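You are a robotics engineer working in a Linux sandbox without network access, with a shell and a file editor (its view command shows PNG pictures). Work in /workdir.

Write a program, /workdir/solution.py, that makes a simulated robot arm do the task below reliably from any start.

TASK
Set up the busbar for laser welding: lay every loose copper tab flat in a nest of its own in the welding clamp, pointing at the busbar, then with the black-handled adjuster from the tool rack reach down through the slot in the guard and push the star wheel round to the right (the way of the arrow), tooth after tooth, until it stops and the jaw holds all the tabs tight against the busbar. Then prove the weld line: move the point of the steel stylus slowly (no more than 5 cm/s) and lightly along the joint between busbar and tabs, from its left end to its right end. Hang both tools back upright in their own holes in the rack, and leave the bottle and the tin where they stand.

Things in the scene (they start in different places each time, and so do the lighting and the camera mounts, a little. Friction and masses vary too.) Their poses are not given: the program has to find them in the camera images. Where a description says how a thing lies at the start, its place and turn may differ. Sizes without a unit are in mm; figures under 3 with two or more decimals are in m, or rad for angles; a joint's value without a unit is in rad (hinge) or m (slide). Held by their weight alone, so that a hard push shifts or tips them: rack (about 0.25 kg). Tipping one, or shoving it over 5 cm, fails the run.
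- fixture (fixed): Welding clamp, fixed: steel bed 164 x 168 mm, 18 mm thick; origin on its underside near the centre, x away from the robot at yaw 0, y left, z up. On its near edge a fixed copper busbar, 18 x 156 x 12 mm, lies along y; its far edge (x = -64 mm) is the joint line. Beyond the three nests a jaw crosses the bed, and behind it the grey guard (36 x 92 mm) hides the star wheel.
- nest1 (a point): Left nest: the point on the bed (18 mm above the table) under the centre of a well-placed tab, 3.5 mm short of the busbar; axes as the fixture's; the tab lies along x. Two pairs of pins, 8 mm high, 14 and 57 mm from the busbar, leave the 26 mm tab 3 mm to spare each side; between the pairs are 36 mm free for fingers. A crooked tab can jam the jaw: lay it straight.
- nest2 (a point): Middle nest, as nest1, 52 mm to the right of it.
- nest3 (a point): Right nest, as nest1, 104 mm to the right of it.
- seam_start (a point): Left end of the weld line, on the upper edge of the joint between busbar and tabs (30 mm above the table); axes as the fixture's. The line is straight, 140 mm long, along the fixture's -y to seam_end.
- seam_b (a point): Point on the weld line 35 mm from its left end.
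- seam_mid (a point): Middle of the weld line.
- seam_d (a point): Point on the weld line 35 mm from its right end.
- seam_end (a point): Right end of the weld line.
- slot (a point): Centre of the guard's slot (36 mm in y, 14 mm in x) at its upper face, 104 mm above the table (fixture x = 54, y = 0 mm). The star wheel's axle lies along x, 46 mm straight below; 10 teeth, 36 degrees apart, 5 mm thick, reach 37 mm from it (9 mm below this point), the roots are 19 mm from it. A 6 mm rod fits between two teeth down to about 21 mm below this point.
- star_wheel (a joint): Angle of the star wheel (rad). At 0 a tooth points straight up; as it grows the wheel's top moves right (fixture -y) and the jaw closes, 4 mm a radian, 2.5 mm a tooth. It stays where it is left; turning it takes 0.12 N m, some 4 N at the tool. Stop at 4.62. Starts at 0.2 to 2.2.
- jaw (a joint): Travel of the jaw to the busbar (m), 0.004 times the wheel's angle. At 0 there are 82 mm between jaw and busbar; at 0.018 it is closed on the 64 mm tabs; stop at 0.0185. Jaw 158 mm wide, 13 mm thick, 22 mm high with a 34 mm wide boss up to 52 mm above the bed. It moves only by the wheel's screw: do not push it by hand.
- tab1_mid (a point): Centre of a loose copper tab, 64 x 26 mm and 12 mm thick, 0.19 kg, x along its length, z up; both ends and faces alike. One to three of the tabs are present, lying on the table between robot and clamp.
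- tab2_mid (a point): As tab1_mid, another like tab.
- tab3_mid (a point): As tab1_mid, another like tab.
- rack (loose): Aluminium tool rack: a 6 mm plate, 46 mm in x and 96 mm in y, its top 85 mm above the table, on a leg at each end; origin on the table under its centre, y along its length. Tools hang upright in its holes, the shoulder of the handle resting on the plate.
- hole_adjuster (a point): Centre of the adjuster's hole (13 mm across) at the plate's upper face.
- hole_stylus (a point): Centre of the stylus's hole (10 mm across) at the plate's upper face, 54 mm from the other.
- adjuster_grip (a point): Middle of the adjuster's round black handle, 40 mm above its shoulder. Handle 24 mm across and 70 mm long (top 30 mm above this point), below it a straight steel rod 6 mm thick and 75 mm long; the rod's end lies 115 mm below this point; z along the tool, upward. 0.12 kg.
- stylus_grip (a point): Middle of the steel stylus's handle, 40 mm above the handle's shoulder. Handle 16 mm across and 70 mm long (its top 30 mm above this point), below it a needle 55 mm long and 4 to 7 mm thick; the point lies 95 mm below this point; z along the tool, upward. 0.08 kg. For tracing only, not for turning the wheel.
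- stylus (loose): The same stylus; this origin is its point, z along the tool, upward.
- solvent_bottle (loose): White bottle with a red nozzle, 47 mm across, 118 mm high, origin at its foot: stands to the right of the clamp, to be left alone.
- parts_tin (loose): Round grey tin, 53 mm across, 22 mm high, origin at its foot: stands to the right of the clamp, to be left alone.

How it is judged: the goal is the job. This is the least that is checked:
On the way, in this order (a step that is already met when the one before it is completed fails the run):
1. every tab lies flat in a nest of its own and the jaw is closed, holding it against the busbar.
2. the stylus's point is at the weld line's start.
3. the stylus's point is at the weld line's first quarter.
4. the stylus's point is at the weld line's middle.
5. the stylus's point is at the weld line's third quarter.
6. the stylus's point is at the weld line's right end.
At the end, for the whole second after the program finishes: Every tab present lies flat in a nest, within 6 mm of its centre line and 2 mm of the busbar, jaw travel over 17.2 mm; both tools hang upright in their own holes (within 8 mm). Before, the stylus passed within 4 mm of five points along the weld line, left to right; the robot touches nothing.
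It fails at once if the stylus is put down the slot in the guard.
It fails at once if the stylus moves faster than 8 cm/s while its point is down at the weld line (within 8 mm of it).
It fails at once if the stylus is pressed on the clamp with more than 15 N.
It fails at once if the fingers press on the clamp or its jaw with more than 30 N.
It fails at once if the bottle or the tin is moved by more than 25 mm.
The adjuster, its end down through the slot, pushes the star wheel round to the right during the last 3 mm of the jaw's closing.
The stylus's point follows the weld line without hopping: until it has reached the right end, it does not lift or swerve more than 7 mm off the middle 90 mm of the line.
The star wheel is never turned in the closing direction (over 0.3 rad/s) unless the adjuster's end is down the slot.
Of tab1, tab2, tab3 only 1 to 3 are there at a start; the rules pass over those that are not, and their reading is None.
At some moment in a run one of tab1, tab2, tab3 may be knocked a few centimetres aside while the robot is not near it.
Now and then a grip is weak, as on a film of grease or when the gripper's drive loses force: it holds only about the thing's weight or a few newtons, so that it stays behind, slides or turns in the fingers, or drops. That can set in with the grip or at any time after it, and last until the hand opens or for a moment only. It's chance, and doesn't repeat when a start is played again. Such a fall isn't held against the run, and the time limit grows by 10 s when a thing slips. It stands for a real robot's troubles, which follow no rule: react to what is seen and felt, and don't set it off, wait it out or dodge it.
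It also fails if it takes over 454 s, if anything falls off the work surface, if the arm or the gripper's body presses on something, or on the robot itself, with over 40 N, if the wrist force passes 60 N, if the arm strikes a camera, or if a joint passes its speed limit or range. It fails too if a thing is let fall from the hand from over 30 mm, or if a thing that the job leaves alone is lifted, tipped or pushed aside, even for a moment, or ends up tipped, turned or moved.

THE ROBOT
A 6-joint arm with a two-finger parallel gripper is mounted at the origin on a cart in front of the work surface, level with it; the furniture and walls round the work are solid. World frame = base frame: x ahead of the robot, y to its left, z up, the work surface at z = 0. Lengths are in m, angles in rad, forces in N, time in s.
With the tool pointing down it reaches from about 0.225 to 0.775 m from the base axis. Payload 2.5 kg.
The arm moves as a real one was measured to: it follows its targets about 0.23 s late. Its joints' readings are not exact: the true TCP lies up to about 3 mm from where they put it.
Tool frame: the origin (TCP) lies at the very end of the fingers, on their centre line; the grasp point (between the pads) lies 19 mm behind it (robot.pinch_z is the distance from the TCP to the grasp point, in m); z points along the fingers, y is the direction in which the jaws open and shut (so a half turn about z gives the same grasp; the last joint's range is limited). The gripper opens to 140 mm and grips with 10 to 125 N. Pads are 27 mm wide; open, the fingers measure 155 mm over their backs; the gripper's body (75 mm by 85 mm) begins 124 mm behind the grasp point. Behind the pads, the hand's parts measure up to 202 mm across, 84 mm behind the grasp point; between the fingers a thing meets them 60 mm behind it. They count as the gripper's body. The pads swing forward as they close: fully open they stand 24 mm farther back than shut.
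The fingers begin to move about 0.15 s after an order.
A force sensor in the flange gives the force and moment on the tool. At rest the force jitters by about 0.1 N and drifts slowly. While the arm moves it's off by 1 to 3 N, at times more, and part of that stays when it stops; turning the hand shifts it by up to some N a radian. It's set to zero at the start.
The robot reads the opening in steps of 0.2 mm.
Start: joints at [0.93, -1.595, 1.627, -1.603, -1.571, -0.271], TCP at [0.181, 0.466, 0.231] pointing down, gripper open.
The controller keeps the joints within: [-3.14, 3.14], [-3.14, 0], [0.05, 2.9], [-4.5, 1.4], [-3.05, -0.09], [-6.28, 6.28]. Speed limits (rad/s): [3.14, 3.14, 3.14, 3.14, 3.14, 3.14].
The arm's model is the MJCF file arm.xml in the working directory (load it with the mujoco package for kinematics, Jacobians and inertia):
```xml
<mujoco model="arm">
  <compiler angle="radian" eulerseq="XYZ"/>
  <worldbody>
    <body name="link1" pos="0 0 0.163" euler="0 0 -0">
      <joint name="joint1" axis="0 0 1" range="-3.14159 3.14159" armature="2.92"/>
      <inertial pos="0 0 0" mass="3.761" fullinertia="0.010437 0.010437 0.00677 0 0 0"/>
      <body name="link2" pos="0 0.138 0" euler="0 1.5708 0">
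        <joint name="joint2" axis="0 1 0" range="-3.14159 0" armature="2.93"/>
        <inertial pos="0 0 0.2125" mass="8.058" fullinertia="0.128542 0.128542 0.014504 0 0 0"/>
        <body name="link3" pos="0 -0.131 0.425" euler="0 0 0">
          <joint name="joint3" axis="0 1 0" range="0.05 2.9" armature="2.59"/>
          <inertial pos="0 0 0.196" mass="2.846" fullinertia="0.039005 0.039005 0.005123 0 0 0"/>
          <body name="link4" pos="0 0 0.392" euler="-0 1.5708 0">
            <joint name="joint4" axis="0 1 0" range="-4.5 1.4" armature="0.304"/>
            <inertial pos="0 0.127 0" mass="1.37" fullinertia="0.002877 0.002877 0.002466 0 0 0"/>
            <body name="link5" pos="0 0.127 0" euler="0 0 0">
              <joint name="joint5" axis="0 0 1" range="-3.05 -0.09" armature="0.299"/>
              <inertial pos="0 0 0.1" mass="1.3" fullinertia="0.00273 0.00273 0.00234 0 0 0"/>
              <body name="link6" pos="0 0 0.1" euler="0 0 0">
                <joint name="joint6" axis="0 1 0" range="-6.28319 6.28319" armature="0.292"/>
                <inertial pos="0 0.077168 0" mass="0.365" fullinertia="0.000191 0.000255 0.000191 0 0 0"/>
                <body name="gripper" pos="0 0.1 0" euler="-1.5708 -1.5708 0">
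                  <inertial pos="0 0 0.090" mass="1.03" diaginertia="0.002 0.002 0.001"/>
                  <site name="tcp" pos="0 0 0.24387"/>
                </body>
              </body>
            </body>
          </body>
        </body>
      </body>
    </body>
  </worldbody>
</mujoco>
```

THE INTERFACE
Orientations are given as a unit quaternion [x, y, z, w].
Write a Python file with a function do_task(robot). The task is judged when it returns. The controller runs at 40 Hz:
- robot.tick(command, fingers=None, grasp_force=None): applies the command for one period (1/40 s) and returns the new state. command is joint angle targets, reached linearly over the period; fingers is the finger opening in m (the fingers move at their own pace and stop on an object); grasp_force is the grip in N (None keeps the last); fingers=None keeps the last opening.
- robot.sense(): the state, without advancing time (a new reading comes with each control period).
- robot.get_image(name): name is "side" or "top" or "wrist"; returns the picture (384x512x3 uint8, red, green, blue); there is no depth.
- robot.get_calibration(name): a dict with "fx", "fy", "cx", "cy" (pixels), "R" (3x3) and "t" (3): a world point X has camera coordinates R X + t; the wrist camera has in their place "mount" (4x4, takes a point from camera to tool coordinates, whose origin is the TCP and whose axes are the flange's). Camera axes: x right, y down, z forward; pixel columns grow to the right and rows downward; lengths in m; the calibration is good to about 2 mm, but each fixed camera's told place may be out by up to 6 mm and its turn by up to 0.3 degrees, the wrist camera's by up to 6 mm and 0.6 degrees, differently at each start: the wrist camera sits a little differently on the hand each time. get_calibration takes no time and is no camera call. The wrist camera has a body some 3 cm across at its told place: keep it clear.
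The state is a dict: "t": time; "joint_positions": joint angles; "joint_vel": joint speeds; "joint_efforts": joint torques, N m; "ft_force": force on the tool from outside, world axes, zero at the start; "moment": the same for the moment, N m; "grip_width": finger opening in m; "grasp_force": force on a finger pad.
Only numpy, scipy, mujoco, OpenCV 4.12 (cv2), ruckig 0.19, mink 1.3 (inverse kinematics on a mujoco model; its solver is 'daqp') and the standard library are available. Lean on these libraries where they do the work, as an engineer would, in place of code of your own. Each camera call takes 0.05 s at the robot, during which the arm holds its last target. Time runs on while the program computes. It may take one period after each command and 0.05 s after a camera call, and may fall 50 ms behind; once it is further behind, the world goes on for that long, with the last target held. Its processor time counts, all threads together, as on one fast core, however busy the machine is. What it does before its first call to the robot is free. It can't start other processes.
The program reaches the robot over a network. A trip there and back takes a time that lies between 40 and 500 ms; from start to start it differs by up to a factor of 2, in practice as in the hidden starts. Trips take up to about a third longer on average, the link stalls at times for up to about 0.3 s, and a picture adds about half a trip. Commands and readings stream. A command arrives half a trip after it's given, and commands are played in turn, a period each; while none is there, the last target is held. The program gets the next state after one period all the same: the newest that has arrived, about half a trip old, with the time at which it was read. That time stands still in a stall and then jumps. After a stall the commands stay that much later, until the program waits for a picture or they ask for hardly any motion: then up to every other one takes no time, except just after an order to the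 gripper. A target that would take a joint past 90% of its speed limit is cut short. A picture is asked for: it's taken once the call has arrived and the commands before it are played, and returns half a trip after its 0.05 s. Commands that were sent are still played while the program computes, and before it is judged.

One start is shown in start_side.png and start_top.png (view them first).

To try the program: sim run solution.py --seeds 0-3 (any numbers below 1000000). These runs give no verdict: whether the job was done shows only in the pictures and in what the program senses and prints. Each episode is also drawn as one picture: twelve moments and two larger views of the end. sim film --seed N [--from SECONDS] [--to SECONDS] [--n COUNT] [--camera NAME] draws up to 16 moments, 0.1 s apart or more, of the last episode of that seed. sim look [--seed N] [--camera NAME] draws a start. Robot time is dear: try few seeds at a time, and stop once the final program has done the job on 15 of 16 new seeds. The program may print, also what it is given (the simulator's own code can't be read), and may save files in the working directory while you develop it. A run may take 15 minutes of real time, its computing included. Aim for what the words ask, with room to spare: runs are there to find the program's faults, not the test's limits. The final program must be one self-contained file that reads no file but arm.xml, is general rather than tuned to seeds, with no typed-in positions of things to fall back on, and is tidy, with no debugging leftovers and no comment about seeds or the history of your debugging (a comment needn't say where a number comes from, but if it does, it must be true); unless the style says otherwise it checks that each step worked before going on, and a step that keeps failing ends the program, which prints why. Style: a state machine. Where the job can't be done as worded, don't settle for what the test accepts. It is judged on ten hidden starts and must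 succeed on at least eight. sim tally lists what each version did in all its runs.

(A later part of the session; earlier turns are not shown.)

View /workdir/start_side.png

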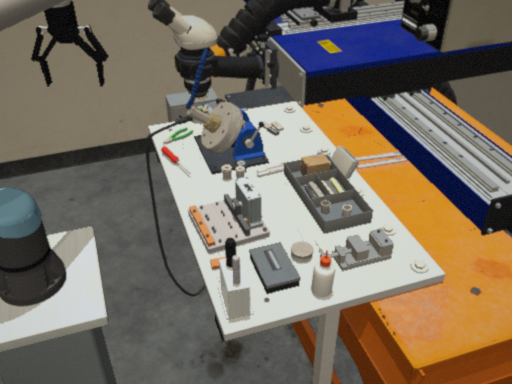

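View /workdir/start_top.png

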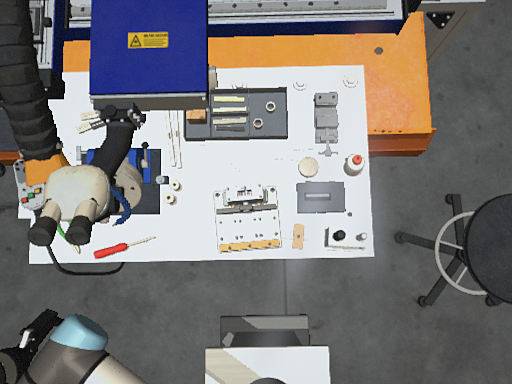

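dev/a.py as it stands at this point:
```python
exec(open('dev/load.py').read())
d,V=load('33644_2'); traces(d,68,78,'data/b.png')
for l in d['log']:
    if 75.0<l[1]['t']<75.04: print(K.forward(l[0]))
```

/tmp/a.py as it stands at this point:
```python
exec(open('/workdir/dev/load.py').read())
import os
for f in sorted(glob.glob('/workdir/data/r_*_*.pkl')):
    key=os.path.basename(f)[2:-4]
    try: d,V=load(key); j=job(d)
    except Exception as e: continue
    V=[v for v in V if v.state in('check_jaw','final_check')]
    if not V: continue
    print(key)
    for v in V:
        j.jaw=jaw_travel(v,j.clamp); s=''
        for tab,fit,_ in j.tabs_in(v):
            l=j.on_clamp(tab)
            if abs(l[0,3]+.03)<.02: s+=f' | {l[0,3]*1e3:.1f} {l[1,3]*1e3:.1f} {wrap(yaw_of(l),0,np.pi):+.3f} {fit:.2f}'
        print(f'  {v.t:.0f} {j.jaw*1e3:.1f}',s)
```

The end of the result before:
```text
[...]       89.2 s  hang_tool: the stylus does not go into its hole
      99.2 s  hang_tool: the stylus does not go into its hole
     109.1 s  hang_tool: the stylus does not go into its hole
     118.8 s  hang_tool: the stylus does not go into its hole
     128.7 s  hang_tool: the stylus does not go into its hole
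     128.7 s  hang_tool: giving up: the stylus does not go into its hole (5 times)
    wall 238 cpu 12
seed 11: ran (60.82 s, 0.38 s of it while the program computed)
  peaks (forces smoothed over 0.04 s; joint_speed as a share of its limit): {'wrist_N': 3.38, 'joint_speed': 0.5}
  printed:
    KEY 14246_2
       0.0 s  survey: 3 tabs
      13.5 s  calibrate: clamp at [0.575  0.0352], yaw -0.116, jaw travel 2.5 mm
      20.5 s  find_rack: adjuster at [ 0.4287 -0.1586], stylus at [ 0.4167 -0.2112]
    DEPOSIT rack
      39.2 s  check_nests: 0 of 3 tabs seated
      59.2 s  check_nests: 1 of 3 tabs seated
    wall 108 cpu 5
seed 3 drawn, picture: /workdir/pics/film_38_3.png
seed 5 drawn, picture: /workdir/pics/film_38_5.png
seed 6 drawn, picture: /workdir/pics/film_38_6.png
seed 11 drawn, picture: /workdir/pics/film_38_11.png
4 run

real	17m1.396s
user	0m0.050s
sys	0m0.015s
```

```bash
cd /workdir && cat > /tmp/a.py <<'E'
exec(open('/workdir/dev/load.py').read())
d,V=load('23970_4'); j=job(d); peaks(d)
W=[v for v in V if 235<v.t<425]
for v in W:
    s=v.seen_from(d['mount'])
    if v.st['grip_width']<0.02:
        sc=tool_scores(s,STYLUS,HELD_POSES); b=HELD_POSES[sc.argmax()]
        nudges = itertools.product((-0.6 * MM, 0, 0.6 * MM), (-MM, 0, MM), (-0.006, 0, 0.006))
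        near = np.array([AS_GRIPPED @ pose((x, 0, z), pitch=turn) for x, z, turn in nudges])
        print(round(v.t,1),v.state,v.hand[:3,3],round(v.st['grip_width'],4),round(v.st['grasp_force'],1),'near %.2f best %.2f'%(tool_scores(s,STYLUS,near).max(),sc.max()),round((b[2,3]-GRIP_HEIGHT)*1e3),round(b[0,2],2))
def draw(v,im,f):
    s=v.seen_from(d['mount'])
    for side,span,r,z,_,_ in STYLUS.rims:
        a=np.linspace(-span,span,9); p=np.c_[side*r*np.cos(a),side*r*np.sin(a),np.full(9,z)]
        for q in f(s.project(apply(AS_GRIPPED,p))): cv2.circle(im,tuple(map(int,q)),1,(0,0,255),-1)
sheet([v for v in W if v.st['grip_width']<0.02][:18],'/tmp/s.png',(216,150,296,340),4,6,draw)
print(d['mount'],d['cal']['wrist']['mount'])
E
python3 /tmp/a.py
```

View /tmp/s.png

```text
   105.225 [-2.4395  2.0739 15.6616] [ 0.4303 -0.2013  0.096 ] 0.02318
   222.0167 [-1.6908 11.9783  0.6186] [0.5424 0.0294 0.1689] 0.023424
248.2 take_tool [ 0.4187 -0.2535  0.1809] 0.0154 16.1 near 0.58 best 0.58 -1 -0.0
252.6 find_seam [0.4225 0.0993 0.1809] 0.0154 16.0 near 0.51 best 0.63 5 -0.1
253.1 secure_tool [0.4225 0.0993 0.1809] 0.0154 16.0 near 0.51 best 0.63 5 -0.1
254.8 secure_tool [0.4225 0.0993 0.1889] 0.0149 41.4 near 0.53 best 0.63 6 -0.11
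262.7 hang_tool [ 0.4755 -0.2546  0.198 ] 0.0149 41.6 near 0.55 best 0.56 0 -0.01
264.4 hang_tool [ 0.4705 -0.278   0.198 ] 0.0149 41.6 near 0.56 best 0.57 0 -0.01
266.0 hang_tool [ 0.4736 -0.2672  0.186 ] 0.0149 41.6 near 0.56 best 0.55 0 -0.01
268.2 hang_tool [ 0.4186 -0.2537  0.1819] 0.0149 41.7 near 0.56 best 0.54 0 -0.0
291.8 take_tool [ 0.4187 -0.2537  0.1809] 0.0154 16.2 near 0.61 best 0.61 -1 -0.0
296.3 find_seam [0.4225 0.0993 0.1809] 0.0154 16.1 near 0.51 best 0.62 5 -0.09
296.8 secure_tool [0.4225 0.0993 0.1809] 0.0154 16.1 near 0.51 best 0.63 5 -0.09
298.5 secure_tool [0.4225 0.0993 0.1889] 0.0149 41.3 near 0.54 best 0.64 6 -0.11
306.5 hang_tool [ 0.4755 -0.2546  0.198 ] 0.0149 41.6 near 0.59 best 0.57 0 -0.01
308.2 hang_tool [ 0.4705 -0.278   0.198 ] 0.0149 41.6 near 0.60 best 0.58 0 -0.01
309.8 hang_tool [ 0.4736 -0.2672  0.186 ] 0.0149 41.6 near 0.59 best 0.58 0 -0.01
312.0 hang_tool [ 0.4186 -0.2537  0.1819] 0.0149 41.6 near 0.58 best 0.58 0 -0.0
335.4 take_tool [ 0.4187 -0.2535  0.1809] 0.0154 16.1 near 0.62 best 0.61 -1 -0.0
339.7 find_seam [0.4225 0.0993 0.1809] 0.0154 16.0 near 0.50 best 0.63 5 -0.1
340.3 secure_tool [0.4225 0.0993 0.1809] 0.0154 16.0 near 0.50 best 0.64 5 -0.1
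342.0 secure_tool [0.4225 0.0993 0.1889] 0.0149 41.4 near 0.54 best 0.63 6 -0.11
349.9 hang_tool [ 0.4756 -0.2547  0.198 ] 0.0149 41.6 near 0.58 best 0.57 0 -0.01
351.6 hang_tool [ 0.4706 -0.2782  0.198 ] 0.0149 41.6 near 0.55 best 0.55 0 -0.01
353.2 hang_tool [ 0.4737 -0.2674  0.1861] 0.0149 41.6 near 0.55 best 0.56 0 -0.01
355.4 hang_tool [ 0.4186 -0.2537  0.1819] 0.0149 41.7 near 0.57 best 0.56 -1 -0.0
378.7 take_tool [ 0.4187 -0.2537  0.1809] 0.0154 16.2 near 0.60 best 0.59 -1 -0.0
383.1 find_seam [0.4225 0.0993 0.1809] 0.0154 16.1 near 0.54 best 0.63 5 -0.09
385.6 find_seam [0.4225 0.0993 0.1079] 0.0154 16.1 near 0.41 best 0.42 8 -0.27
405.9 trace_seam [ 0.4243 -0.0407  0.1057] 0.0154 16.2 near 0.45 best 0.45 -1 -0.0
411.1 hang_tool [ 0.4185 -0.2535  0.1819] 0.0154 16.1 near 0.62 best 0.61 -1 -0.0
[[ 0.006  -0.9773 -0.2116  0.0709]
 [ 1.      0.0048  0.0057 -0.0068]
 [-0.0046 -0.2117  0.9773 -0.2215]
 [ 0.      0.      0.      1.    ]] [[ 0.0005 -0.977  -0.2134  0.0704]
 [ 1.      0.0007 -0.0009 -0.0052]
 [ 0.001  -0.2134  0.977  -0.2246]
 [ 0.      0.      0.      1.    ]]
```

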